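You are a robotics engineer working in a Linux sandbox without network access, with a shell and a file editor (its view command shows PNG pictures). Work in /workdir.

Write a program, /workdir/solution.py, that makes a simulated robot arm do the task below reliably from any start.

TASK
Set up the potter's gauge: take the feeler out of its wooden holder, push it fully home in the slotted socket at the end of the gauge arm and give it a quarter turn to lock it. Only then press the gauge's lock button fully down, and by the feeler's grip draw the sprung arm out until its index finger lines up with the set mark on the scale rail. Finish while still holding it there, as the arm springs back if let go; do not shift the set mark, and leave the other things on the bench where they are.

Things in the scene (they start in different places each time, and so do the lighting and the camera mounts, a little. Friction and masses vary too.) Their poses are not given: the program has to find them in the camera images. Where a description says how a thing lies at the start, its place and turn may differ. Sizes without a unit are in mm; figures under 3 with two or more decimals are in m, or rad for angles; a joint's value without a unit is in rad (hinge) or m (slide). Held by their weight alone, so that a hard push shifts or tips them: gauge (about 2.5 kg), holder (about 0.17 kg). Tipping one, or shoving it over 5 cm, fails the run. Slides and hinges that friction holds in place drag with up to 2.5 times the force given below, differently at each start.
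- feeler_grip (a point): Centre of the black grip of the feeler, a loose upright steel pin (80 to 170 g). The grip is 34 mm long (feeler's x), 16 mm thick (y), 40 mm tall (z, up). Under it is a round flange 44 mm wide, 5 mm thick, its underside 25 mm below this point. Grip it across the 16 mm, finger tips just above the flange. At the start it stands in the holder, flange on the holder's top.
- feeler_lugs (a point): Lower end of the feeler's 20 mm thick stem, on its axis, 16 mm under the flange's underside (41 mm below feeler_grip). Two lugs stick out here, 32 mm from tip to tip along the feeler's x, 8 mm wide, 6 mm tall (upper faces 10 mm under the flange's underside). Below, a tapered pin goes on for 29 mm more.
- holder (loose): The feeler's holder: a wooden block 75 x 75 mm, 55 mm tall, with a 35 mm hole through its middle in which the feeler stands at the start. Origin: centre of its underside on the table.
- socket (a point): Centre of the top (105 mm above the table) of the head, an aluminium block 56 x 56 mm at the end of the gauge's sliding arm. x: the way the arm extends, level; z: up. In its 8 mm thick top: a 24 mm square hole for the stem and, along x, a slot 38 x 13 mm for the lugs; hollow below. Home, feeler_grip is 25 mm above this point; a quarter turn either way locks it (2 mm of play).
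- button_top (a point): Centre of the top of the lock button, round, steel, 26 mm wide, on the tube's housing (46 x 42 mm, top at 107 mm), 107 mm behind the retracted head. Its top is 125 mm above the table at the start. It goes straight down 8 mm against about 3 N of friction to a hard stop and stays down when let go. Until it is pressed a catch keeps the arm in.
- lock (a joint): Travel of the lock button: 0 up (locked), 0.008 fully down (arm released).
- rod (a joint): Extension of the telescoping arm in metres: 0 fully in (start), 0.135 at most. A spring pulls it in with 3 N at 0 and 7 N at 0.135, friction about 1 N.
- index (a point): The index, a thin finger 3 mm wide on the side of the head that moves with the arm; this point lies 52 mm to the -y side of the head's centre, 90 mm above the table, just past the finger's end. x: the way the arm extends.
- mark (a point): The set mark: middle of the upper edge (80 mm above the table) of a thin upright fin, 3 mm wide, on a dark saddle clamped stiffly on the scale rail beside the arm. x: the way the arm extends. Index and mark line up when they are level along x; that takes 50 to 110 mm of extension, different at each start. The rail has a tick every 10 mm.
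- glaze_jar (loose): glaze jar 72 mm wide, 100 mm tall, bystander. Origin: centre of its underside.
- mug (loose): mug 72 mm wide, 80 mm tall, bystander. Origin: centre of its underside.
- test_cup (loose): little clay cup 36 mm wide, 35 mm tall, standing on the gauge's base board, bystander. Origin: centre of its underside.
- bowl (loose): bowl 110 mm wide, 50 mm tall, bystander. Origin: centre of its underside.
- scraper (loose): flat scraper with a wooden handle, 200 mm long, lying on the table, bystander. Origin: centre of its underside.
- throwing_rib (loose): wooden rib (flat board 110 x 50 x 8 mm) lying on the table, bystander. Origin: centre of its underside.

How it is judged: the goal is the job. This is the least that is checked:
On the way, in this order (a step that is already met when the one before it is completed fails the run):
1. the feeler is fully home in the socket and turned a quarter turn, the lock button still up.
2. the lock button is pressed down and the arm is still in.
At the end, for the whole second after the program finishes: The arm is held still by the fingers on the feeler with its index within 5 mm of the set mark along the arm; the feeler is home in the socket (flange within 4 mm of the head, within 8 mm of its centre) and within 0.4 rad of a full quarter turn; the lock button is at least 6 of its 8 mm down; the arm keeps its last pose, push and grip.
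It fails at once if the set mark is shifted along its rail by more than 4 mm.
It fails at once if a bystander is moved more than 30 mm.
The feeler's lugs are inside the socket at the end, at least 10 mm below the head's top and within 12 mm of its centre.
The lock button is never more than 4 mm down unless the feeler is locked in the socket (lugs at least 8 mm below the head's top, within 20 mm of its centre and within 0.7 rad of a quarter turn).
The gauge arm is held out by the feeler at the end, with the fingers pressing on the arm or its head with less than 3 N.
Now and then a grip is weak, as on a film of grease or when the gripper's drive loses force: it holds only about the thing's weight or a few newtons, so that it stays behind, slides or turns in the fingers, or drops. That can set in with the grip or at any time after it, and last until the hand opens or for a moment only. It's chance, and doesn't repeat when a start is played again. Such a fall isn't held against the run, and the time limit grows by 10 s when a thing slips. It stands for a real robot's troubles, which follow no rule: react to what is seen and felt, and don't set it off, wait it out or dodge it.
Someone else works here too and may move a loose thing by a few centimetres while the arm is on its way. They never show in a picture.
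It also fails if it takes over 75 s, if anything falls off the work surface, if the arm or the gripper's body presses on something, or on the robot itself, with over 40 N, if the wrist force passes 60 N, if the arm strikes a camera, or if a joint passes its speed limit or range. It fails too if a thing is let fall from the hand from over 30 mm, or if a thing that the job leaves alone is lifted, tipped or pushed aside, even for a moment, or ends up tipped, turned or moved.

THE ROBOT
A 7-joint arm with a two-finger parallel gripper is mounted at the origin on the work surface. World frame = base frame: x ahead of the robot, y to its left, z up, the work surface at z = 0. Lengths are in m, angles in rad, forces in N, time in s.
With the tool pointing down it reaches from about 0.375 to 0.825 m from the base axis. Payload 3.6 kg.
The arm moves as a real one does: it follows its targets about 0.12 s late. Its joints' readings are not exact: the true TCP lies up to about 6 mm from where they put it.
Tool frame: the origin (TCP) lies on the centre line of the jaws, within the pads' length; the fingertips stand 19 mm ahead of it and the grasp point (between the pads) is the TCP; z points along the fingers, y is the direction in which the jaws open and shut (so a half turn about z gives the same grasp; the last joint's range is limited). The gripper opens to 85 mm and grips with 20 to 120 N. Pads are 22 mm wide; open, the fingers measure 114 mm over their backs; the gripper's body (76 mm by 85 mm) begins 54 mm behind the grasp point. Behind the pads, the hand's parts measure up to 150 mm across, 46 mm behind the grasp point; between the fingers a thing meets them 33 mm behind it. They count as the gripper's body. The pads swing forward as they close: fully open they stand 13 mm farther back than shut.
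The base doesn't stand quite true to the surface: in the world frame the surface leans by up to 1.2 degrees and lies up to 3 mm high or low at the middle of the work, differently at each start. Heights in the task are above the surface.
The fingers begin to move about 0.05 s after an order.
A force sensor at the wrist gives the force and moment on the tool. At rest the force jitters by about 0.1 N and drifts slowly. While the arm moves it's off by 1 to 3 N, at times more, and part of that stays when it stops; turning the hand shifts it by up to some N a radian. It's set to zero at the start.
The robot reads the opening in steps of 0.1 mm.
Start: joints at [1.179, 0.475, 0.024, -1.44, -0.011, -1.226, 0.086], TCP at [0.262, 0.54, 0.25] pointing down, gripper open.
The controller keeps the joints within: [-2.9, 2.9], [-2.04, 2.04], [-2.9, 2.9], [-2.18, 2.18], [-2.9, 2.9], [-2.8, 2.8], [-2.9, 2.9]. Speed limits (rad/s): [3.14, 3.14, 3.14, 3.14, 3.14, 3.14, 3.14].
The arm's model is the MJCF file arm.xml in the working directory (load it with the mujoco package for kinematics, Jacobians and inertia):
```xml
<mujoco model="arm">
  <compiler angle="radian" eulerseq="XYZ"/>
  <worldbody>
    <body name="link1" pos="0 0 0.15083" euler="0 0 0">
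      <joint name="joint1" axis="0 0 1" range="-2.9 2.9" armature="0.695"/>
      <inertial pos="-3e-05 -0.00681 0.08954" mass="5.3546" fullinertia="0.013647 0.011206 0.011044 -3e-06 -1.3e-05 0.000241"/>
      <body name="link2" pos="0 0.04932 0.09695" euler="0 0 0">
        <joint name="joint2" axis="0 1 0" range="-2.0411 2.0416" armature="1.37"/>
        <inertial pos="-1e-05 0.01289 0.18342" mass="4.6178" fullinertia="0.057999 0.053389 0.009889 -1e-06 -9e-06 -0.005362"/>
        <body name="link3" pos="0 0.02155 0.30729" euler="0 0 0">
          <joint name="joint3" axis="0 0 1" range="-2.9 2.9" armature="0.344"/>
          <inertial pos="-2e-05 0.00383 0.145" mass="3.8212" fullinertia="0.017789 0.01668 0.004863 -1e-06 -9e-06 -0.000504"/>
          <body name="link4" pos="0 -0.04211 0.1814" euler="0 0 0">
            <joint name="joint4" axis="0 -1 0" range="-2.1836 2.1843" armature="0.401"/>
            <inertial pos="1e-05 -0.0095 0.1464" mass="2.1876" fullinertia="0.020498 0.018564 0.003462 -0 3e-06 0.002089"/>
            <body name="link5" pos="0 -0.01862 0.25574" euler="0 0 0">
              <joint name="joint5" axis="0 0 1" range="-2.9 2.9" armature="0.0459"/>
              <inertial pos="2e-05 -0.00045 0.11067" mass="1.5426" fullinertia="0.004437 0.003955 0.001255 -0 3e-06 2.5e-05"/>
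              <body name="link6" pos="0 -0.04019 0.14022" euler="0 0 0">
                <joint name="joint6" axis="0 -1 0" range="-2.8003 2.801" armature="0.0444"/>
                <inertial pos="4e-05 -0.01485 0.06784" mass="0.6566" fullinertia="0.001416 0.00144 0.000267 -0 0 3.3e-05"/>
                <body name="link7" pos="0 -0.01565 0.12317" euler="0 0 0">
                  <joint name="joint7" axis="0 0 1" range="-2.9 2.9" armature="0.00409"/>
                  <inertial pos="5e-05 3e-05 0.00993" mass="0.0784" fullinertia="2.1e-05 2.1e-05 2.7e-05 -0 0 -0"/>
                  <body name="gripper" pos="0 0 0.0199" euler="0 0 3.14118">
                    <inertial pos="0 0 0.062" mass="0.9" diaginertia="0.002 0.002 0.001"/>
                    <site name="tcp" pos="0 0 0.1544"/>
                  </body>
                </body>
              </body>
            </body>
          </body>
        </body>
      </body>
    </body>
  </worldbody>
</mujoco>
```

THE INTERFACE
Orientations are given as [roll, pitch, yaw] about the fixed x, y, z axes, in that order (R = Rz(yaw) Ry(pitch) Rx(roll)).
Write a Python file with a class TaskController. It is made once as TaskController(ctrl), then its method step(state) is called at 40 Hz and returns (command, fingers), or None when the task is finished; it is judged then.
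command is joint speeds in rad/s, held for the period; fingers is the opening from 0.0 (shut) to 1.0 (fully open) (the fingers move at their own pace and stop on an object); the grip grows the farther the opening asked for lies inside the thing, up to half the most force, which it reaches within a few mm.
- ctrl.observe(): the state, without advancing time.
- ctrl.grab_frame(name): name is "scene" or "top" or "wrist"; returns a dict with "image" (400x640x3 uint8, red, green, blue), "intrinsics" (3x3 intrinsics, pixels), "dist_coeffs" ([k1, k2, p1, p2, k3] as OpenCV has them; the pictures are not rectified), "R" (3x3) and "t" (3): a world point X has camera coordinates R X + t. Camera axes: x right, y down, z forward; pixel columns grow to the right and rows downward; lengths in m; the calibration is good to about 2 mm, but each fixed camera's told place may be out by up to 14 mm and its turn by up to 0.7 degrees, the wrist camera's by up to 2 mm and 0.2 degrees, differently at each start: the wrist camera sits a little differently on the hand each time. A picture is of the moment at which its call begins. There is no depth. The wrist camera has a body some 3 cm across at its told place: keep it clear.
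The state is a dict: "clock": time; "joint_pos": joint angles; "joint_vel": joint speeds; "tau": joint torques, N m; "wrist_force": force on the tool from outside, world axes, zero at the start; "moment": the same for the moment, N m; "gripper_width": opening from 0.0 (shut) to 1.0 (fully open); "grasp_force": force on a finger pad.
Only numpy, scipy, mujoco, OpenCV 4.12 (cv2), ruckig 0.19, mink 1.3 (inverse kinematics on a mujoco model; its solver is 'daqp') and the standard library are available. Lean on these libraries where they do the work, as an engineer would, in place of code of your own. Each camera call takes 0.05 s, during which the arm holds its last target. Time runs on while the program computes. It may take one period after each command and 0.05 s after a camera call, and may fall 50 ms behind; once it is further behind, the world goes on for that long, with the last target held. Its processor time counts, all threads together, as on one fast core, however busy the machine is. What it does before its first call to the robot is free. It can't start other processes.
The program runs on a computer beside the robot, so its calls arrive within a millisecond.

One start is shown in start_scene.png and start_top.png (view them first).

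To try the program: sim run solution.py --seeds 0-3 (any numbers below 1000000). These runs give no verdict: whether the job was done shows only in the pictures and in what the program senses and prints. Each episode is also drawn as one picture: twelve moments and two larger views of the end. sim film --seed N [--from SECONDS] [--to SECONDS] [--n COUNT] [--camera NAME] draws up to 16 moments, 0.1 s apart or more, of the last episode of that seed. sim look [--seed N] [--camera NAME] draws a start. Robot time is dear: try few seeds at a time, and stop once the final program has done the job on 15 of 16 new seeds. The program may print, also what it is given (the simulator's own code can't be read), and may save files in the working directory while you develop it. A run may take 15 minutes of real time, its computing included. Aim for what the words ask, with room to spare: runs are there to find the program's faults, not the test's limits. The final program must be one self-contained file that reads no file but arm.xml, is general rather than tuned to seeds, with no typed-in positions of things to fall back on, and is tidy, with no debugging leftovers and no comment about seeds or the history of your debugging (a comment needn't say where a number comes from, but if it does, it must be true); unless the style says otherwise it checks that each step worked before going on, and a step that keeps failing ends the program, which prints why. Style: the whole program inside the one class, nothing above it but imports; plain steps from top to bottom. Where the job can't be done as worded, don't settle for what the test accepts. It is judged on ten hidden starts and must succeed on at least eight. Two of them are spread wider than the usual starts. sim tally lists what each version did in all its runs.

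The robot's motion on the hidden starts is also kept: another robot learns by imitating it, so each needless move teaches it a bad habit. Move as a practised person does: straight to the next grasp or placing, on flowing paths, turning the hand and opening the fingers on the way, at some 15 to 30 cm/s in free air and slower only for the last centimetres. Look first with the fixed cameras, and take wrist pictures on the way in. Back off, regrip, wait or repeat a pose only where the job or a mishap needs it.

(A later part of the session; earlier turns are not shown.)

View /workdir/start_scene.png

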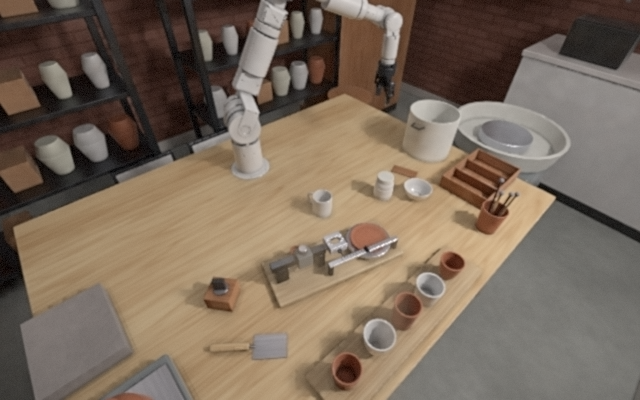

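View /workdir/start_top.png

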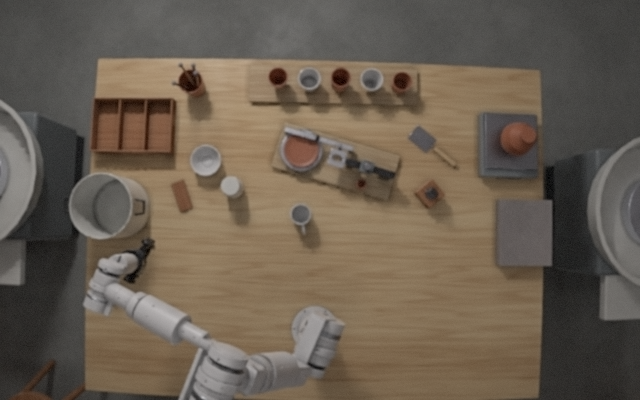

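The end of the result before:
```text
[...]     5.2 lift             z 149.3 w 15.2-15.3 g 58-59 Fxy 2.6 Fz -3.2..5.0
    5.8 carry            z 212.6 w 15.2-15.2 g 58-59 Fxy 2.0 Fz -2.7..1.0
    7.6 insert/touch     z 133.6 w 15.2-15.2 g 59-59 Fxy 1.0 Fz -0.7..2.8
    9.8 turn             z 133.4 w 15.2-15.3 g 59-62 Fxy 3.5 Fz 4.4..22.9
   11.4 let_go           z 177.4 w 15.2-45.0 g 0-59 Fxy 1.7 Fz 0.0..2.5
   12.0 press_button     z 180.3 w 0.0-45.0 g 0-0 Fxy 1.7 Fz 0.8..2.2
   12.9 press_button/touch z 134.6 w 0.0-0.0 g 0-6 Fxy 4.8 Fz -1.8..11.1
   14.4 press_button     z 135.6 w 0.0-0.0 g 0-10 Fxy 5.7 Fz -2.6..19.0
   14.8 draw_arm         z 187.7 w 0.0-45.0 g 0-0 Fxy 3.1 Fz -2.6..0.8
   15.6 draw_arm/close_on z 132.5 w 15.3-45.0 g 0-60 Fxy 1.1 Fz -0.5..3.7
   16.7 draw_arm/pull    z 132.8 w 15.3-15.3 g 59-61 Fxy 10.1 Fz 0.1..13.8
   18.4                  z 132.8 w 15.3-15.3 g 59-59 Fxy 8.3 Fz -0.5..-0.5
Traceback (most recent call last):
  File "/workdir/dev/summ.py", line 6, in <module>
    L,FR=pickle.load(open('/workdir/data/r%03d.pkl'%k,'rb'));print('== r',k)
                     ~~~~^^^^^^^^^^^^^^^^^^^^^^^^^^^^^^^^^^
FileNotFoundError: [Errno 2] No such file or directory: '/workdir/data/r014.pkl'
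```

```bash
cd /workdir; cat > dev/weak.py <<'E'
import sys,pickle,numpy as np
for k in range(int(sys.argv[1]),int(sys.argv[2])+1):
    L,FR=pickle.load(open('/workdir/data/r%03d.pkl'%k,'rb'));t0=None;ev=None
    for l in L:
        g=l['grasp_force'];w=l['gripper_width']*85
        if l['opening']>0: 
            if ev: print(k,'onset +%.2f in %s, lasts %.2f till open'%(ev[0]-t0,ev[1],l['clock']-ev[0]),'g',np.round(ev[2][:40:3]),'w end %.1f'%w)
            t0=ev=None
        elif t0 is None and g>50 and w>12: t0=l['clock']
        elif t0 is not None:
            if g<50:
                if ev is None: ev=(l['clock'],l['phase'],[])
                ev[2].append(g)
            elif ev: print(k,'onset +%.2f in %s, lasts %.2f'%(ev[0]-t0,ev[1],l['clock']-ev[0]),'g',np.round(ev[2][:40:3]));ev=None
E
python dev/weak.py 0 13; python dev/show.py 9 7.5 10.5 3;python dev/show.py 9 15 17 3; python dev/show.py 12 8 10 3;  sim film --seed 3 --from 5.1 --to 6.2 --n 12 --camera wrist
```

```text
3 onset +0.50 in carry, lasts 6.03 till open g [46. 38. 38. 38. 38. 38. 38. 38. 38. 38. 38. 38. 38. 38.] w end 15.5
4 onset +0.25 in carry, lasts 6.42 till open g [32.  7.  6.  4.  4.  0.  0.  0.  0.  0.  0.  0.  0.  0.] w end 0.0
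9 onset +5.35 in insert/touch, lasts 0.53 g [32. 12. 11. 13. 12. 12. 12.]
11 onset +3.40 in insert/touch, lasts 0.15 g [43. 11.]
11 onset +0.25 in draw_arm/pull, lasts 0.40 g [43. 10.  9.  7.  6.  6.]
12 onset +0.25 in draw_arm/pull, lasts 0.22 g [31.  6.  6.]
7.51 insert/touch   [627.  -46.  162.1] e [ 0.4  5.6 -5.6] yaw 1.30 F [-0.4  0.1  0.6] Mz 0.00 w 15.3 g 59 cpu 1
7.58 insert/touch   [627.  -45.3 159.1] e [ 0.4  4.8 -5.6] yaw 1.31 F [-0.4 -0.2  0.6] Mz 0.01 w 15.3 g 59 cpu 1
7.66 insert/touch   [627.2 -43.  156.2] e [ 0.2  2.6 -5.6] yaw 1.31 F [-0.1  0.8  0.5] Mz 0.00 w 15.3 g 59 cpu 0
7.73 insert/touch   [627.3 -41.2 153.2] e [ 0.1  0.7 -5.7] yaw 1.31 F [0.4 0.  0.8] Mz 0.01 w 15.3 g 59 cpu 0
7.81 insert/touch   [627.5 -39.5 150.2] e [-0.1 -0.9 -5.7] yaw 1.31 F [ 0.4 -0.1  0.3] Mz 0.01 w 15.3 g 59 cpu 0
7.88 insert/touch   [627.6 -38.2 147.2] e [-0.2 -2.2 -5.6] yaw 1.32 F [0.9 0.5 0.7] Mz 0.01 w 15.3 g 59 cpu 0
7.96 insert/touch   [627.7 -37.2 144.1] e [-0.3 -3.2 -5.5] yaw 1.32 F [-0.3  1.1  0.4] Mz 0.01 w 15.3 g 59 cpu 0
8.03 insert/touch   [627.7 -36.7 141.1] e [-0.3 -3.8 -4.6] yaw 1.32 F [0.1 0.7 0.5] Mz 0.01 w 15.3 g 59 cpu 0
8.11 insert/touch   [627.7 -36.4 138.5] e [-0.2 -4.  -3.4] yaw 1.32 F [-0.4 -0.  -0.1] Mz 0.00 w 15.3 g 59 cpu 0
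8.18 insert/touch   [627.6 -36.6 136.5] e [-0.2 -3.8 -2.6] yaw 1.32 F [ 0.1 -0.2  0.2] Mz 0.01 w 15.3 g 59 cpu 1
8.26 insert/touch   [627.7 -37.2 135. ] e [-0.2 -3.3 -2.4] yaw 1.32 F [0.3 0.6 0.6] Mz 0.01 w 15.3 g 59 cpu 0
8.33 insert/touch   [627.7 -38.1 133.7] e [-0.3 -2.4 -2.3] yaw 1.32 F [-0.1  0.8  0.6] Mz 0.01 w 15.3 g 59 cpu 0
8.41 insert/touch   [627.6 -39.6 132.5] e [-0.2 -0.8 -2.2] yaw 1.31 F [-0.8  0.3  0.4] Mz 0.00 w 15.3 g 59 cpu 1
8.48 insert/touch   [627.3 -41.5 131.4] e [ 0.1  1.  -2.3] yaw 1.31 F [-0.7  0.9  2.7] Mz 0.00 w 15.7 g 17 cpu 0
8.56 insert/touch   [627.1 -42.8 130.5] e [ 0.3  2.4 -1.9] yaw 1.31 F [-0.5  0.5  2.6] Mz 0.00 w 15.9 g 12 cpu 1
8.63 turn           [626.9 -43.7 129.4] e [ 0.5  3.2 -1.8] yaw 1.31 F [-0.5  0.5  5.4] Mz -0.00 w 15.9 g 14 cpu 1
8.71 turn           [627.  -43.6 129.3] e [ 0.4  3.2 -1.3] yaw 1.31 F [-2.4  0.2 12.3] Mz -0.01 w 15.9 g 13 cpu 0
8.78 turn           [627.1 -43.7 129.3] e [0.3 3.3 0.1] yaw 1.31 F [-3.8  0.6 16.1] Mz -0.00 w 15.9 g 13 cpu 1
8.86 turn           [627.2 -43.6 129.3] e [0.2 3.2 0.3] yaw 1.30 F [-3.8  0.1 16.5] Mz 0.04 w 16.0 g 12 cpu 1
8.93 turn           [627.5 -43.5 129.2] e [-0.1  3.1  0.5] yaw 1.28 F [-2.2  0.5 17. ] Mz 0.06 w 16.0 g 12 cpu 0
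9.01 turn           [627.9 -43.5 129.4] e [-0.5  3.1  0.7] yaw 1.23 F [-2.5  0.3 21.5] Mz 0.07 w 15.3 g 69 cpu 0
9.08 turn           [628.1 -43.5 129.3] e [-0.8  3.1  1.1] yaw 1.17 F [-1.  -0.1 20. ] Mz 0.07 w 15.3 g 69 cpu 0
9.16 turn           [628.2 -43.5 129.4] e [-0.9  3.1  1.1] yaw 1.08 F [-0.2 -0.6 19.1] Mz 0.06 w 15.3 g 69 cpu 0
9.23 turn           [628.1 -43.7 129.4] e [-0.8  3.2  1.1] yaw 0.98 F [ 0.2 -0.4 19.5] Mz 0.06 w 15.3 g 69 cpu 0
9.31 turn           [628.1 -43.8 129.4] e [-0.7  3.4  1.1] yaw 0.87 F [ 0.4 -0.8 18.7] Mz 0.06 w 15.3 g 69 cpu 0
9.38 turn           [627.8 -43.7 129.4] e [-0.4  3.2  1.1] yaw 0.75 F [ 0.2 -2.2 17.4] Mz 0.06 w 15.3 g 68 cpu 0
9.46 turn           [627.6 -43.4 129.4] e [-0.2  2.9  1.1] yaw 0.63 F [-0.2 -2.2 15.8] Mz 0.06 w 15.3 g 68 cpu 0
9.53 turn           [627.4 -42.9 129.4] e [-0.1  2.4  1. ] yaw 0.51 F [-0.1 -3.  14.8] Mz 0.04 w 15.3 g 68 cpu 0
9.61 turn           [627.3 -42.2 129.4] e [0.1 1.8 1. ] yaw 0.39 F [ 0.6 -2.9 13.5] Mz 0.04 w 15.3 g 68 cpu 0
9.68 turn           [627.  -41.4 129.4] e [0.3 1.  1. ] yaw 0.27 F [ 0.1 -3.  13.4] Mz 0.03 w 15.3 g 68 cpu 0
9.76 turn           [626.9 -40.9 129.4] e [0.5 0.5 1. ] yaw 0.15 F [-0.  -2.4 12.9] Mz 0.03 w 15.3 g 67 cpu 0
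9.83 turn           [626.9 -40.7 129.5] e [0.5 0.2 1. ] yaw 0.04 F [ 0.7 -2.4 12.3] Mz 0.02 w 15.3 g 67 cpu 0
9.91 turn           [626.9 -40.5 129.5] e [0.4 0.1 1. ] yaw -0.06 F [-0.8 -2.3 13. ] Mz 0.01 w 15.3 g 67 cpu 0
9.98 turn           [627.  -40.5 129.5] e [0.4 0.1 1. ] yaw -0.14 F [-0.  -3.2 12.8] Mz 0.01 w 15.3 g 67 cpu 1
10.06 turn           [626.9 -40.4 129.5] e [ 0.5 -0.   1. ] yaw -0.20 F [ 0.5 -2.7 11.5] Mz 0.00 w 15.3 g 67 cpu 0
10.13 turn           [626.9 -40.4 129.5] e [ 0.5 -0.   1. ] yaw -0.23 F [ 1.7 -3.   9. ] Mz -0.00 w 15.3 g 67 cpu 0
10.21 turn           [626.9 -40.2 129.5] e [ 0.5 -0.2  0.9] yaw -0.25 F [ 2.8 -2.4  6.1] Mz -0.02 w 15.3 g 66 cpu 1
10.28 let_go         [626.9 -39.7 129.7] e [ 0.3 -0.7  0.6] yaw -0.26 F [ 4.6 -3.5  0.7] Mz -0.04 w 15.3 g 66 cpu 0
10.36 let_go         [625.1 -36.8 129.4] e [ 1.8 -3.3  0.2] yaw -0.27 F [-0.4 -1.2  1.4] Mz -0.05 w 21.1 g 0 cpu 0
10.43 let_go         [625.1 -35.  129.5] e [ 1.7 -5.1  1.1] yaw -0.26 F [-1.2 -0.   2.1] Mz -0.05 w 32.2 g 0 cpu 0
15.01 draw_arm/close_on [627.7 -43.2 134. ] e [ 0.9  2.4 -0.3] yaw -0.26 F [ 0.1 -1.1 -0.7] Mz -0.05 w 31.8 g 0 cpu 0
15.08 draw_arm/close_on [628.1 -43.6 133.8] e [ 0.5  2.8 -0.1] yaw -0.26 F [-0.1 -0.6 -0.1] Mz -0.05 w 20.6 g 0 cpu 1
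15.16 draw_arm/close_on [628.2 -43.6 133.9] e [ 0.3  2.8 -0.2] yaw -0.26 F [ 0.4 -1.4  1. ] Mz -0.05 w 15.3 g 59 cpu 0
15.23 draw_arm/pull  [628.2 -43.5 133.9] e [ 0.4  2.8 -0.4] yaw -0.26 F [ 0.4 -1.   3.1] Mz -0.04 w 15.3 g 59 cpu 0
15.31 draw_arm/pull  [628.2 -42.4 133.9] e [ 0.7  2.9 -1. ] yaw -0.26 F [ 0.4 -2.3  2.5] Mz -0.04 w 15.3 g 59 cpu 0
15.38 draw_arm/pull  [628.2 -41.4 133.9] e [ 1.7  5.6 -0.9] yaw -0.26 F [ 0.1 -2.8  7.1] Mz -0.05 w 15.3 g 60 cpu 0
15.46 draw_arm/pull  [628.3 -40.5 133.9] e [ 3.2 11.  -0.9] yaw -0.25 F [-0.1 -3.5 11.3] Mz -0.04 w 15.3 g 61 cpu 0
15.53 draw_arm/pull  [628.8 -38.7 133.9] e [ 4.6 16.4 -0.9] yaw -0.26 F [ 0.1 -6.9 12.2] Mz -0.03 w 15.3 g 61 cpu 0
15.61 draw_arm/pull  [630.4 -32.9 133.8] e [ 4.8 17.8 -0.9] yaw -0.26 F [-1.6 -5.3 13.6] Mz 0.01 w 15.3 g 61 cpu 0
15.68 draw_arm/pull  [632.2 -26.2 133.8] e [ 4.7 18.3 -0.8] yaw -0.26 F [-2.6 -6.6 14.2] Mz 0.01 w 15.3 g 61 cpu 0
15.76 draw_arm/pull  [634.4 -18.3 133.7] e [ 4.4 17.6 -0.7] yaw -0.26 F [-2.5 -6.8 14.8] Mz 0.03 w 15.3 g 61 cpu 1
15.83 draw_arm/pull  [636.6 -10.  133.6] e [ 3.9 16.6 -0.6] yaw -0.26 F [-3.2 -6.1 15. ] Mz -0.01 w 15.3 g 61 cpu 0
15.91 draw_arm/pull  [638.8  -1.9 133.5] e [ 3.6 15.8 -0.5] yaw -0.26 F [-1.9 -7.1 15.5] Mz 0.01 w 15.3 g 61 cpu 0
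15.98 draw_arm/pull  [640.8   5.9 133.4] e [ 3.3 15.1 -0.4] yaw -0.26 F [-2.  -7.3 14.8] Mz 0.02 w 15.3 g 61 cpu 1
16.06 draw_arm/pull  [642.8  13.5 133.4] e [ 3.1 14.7 -0.4] yaw -0.26 F [-2.2 -8.  15.2] Mz 0.03 w 15.3 g 61 cpu 0
16.13 draw_arm/pull  [644.8  21.  133.3] e [ 3.  14.5 -0.3] yaw -0.26 F [-0.8 -7.9 14.8] Mz 0.05 w 15.3 g 61 cpu 0
16.26 draw_arm/pull  [647.9  32.9 133.3] e [ 1.6  8.7 -0.3] yaw -0.26 F [ 0.1 -7.7 14.7] Mz -0.01 w 15.3 g 61 cpu 0
16.33 draw_arm/pull  [649.1  37.4 133.2] e [ 1.3  7.9 -0.2] yaw -0.26 F [ 1.3 -8.5 14.2] Mz 0.02 w 15.3 g 61 cpu 0
16.41 draw_arm/pull  [650.2  41.7 133.2] e [ 0.9  4.5 -0.2] yaw -0.26 F [ 1.  -8.  14.5] Mz 0.01 w 15.3 g 61 cpu 0
16.48 draw_arm/pull  [651.1  45.  133.2] e [ 0.7  0.6 -0.2] yaw -0.26 F [ 1.6 -7.7 15.1] Mz -0.00 w 15.3 g 61 cpu 0
16.56 draw_arm/pull  [651.5  46.2 133.1] e [ 0.9 -1.2 -0.1] yaw -0.26 F [ 0.5 -7.4 15.5] Mz 0.00 w 15.3 g 61 cpu 1
16.63 draw_arm/pull  [651.5  46.3 133.1] e [ 0.9 -1.3  0. ] yaw -0.26 F [-1.4 -6.9 17.1] Mz 0.01 w 15.3 g 61 cpu 0
16.71 draw_arm/pull  [651.6  46.5 133.1] e [ 0.8 -1.5  0.2] yaw -0.26 F [-2.2 -6.6 17.4] Mz -0.01 w 15.3 g 61 cpu 0
16.78 draw_arm/pull  [651.7  46.5 133.1] e [ 0.8 -1.5  0.3] yaw -0.26 F [-2.5 -6.6 16.9] Mz -0.01 w 15.3 g 62 cpu 0
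16.86                [651.8  46.6 133.2] e [ 0.7 -1.6  0.4] yaw -0.26 F [-2.6 -6.4 16.3] Mz -0.02 w 15.3 g 61 cpu 18
8.01 insert/touch   [562.  -23.3 131.2] e [ 0.5 -0.7 -2.2] yaw -1.71 F [-0.  -0.4 -0.8] Mz -0.26 w 15.3 g 59 cpu 0
8.08 insert/touch   [562.4 -23.2 129.9] e [ 0.1 -0.9 -2.1] yaw -1.71 F [ 0.2  0.3 -0.7] Mz -0.25 w 15.3 g 59 cpu 0
8.16 insert/touch   [562.7 -22.9 128.7] e [-0.3 -1.1 -2.1] yaw -1.71 F [ 0.   1.1 -0.7] Mz -0.25 w 15.3 g 59 cpu 1
8.23 turn           [563.1 -23.  128.4] e [-0.6 -1.1 -2.3] yaw -1.71 F [-2.3  1.2 10. ] Mz -0.26 w 15.3 g 61 cpu 0
8.31 turn           [563.4 -23.  128.4] e [-0.9 -1.  -0.6] yaw -1.71 F [-3.5  1.  16.1] Mz -0.25 w 15.3 g 61 cpu 0
8.38 turn           [563.4 -23.  128.3] e [-0.9 -1.   0.3] yaw -1.71 F [-3.5  1.  16.3] Mz -0.30 w 15.3 g 61 cpu 0
8.46 turn           [563.5 -23.  128.4] e [-1.  -1.   0.3] yaw -1.70 F [-1.8  1.  15.3] Mz -0.29 w 15.3 g 61 cpu 0
8.53 turn           [563.6 -23.1 128.4] e [-1.1 -1.   0.3] yaw -1.67 F [-0.8  1.8 14.2] Mz -0.30 w 15.3 g 61 cpu 0
8.61 turn           [563.5 -23.4 128.4] e [-1.1 -0.6  0.3] yaw -1.62 F [ 0.4  2.9 14.3] Mz -0.30 w 15.3 g 61 cpu 0
8.68 turn           [563.4 -23.8 128.3] e [-0.9 -0.2  0.4] yaw -1.54 F [ 0.3  1.8 14.7] Mz -0.30 w 15.3 g 61 cpu 0
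8.76 turn           [563.3 -24.  128.3] e [-0.8 -0.   0.4] yaw -1.45 F [ 1.2  1.4 15.8] Mz -0.28 w 15.3 g 61 cpu 0
8.83 turn           [563.2 -24.2 128.3] e [-0.7  0.1  0.5] yaw -1.34 F [ 0.3  1.7 16.2] Mz -0.30 w 15.3 g 61 cpu 1
8.91 turn           [563.3 -24.2 128.3] e [-0.9  0.1  0.6] yaw -1.23 F [ 0.1  1.3 16. ] Mz -0.31 w 15.3 g 61 cpu 0
8.98 turn           [563.8 -24.  128.3] e [-1.4  0.   0.6] yaw -1.11 F [-0.1  1.2 15.7] Mz -0.29 w 15.3 g 61 cpu 0
9.06 turn           [564.3 -23.8 128.3] e [-1.9 -0.2  0.7] yaw -0.99 F [ 0.2  1.1 14.8] Mz -0.28 w 15.3 g 61 cpu 0
9.13 turn           [564.5 -23.6 128.4] e [-2.1 -0.4  0.6] yaw -0.87 F [ 4.7  2.5 12.5] Mz -0.31 w 15.3 g 60 cpu 0
9.21 turn           [564.8 -23.4 128.4] e [-1.9 -0.7  0.6] yaw -0.75 F [9.8 2.4 9.3] Mz -0.33 w 15.3 g 60 cpu 0
9.28 turn           [564.8 -23.3 128.4] e [-1.3 -0.7  0.5] yaw -0.63 F [11.6  2.5  8. ] Mz -0.32 w 15.3 g 60 cpu 1
9.36 turn           [564.9 -23.3 128.5] e [-0.8 -0.7  0.5] yaw -0.51 F [12.7  3.2  6.4] Mz -0.28 w 15.3 g 59 cpu 0
9.43 turn           [563.8 -23.4 128.5] e [ 0.8 -0.6  0.4] yaw -0.40 F [9.  2.1 0.3] Mz -0.22 w 15.3 g 59 cpu 0
9.51 turn           [563.3 -23.5 128.6] e [ 1.3 -0.5  0.4] yaw -0.31 F [7.6 0.9 0.5] Mz -0.20 w 15.3 g 59 cpu 0
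9.58 turn           [563.4 -23.3 128.6] e [ 1.2 -0.8  0.4] yaw -0.24 F [8.  1.1 0.1] Mz -0.20 w 15.3 g 59 cpu 0
9.66 turn           [563.5 -23.1 128.6] e [ 1.1 -0.9  0.3] yaw -0.19 F [8.  1.1 0.2] Mz -0.20 w 15.3 g 59 cpu 0
9.73 turn           [563.6 -23.2 128.7] e [ 1.  -0.8  0.3] yaw -0.16 F [7.7 1.4 0.2] Mz -0.18 w 15.3 g 59 cpu 0
9.81 turn           [563.6 -23.4 128.7] e [ 1.  -0.6  0.3] yaw -0.15 F [6.7 1.2 0.2] Mz -0.18 w 15.3 g 59 cpu 0
9.88 let_go         [563.6 -23.6 128.7] e [ 0.8 -0.3  0. ] yaw -0.14 F [5.7 1.6 0.4] Mz -0.16 w 15.3 g 59 cpu 1
9.96 let_go         [560.7 -24.2 128.4] e [3.  0.6 0.3] yaw -0.14 F [-0.8  1.  -0.4] Mz -0.11 w 24.8 g 0 cpu 1
picture: /workdir/pics/part_1_3.png
```

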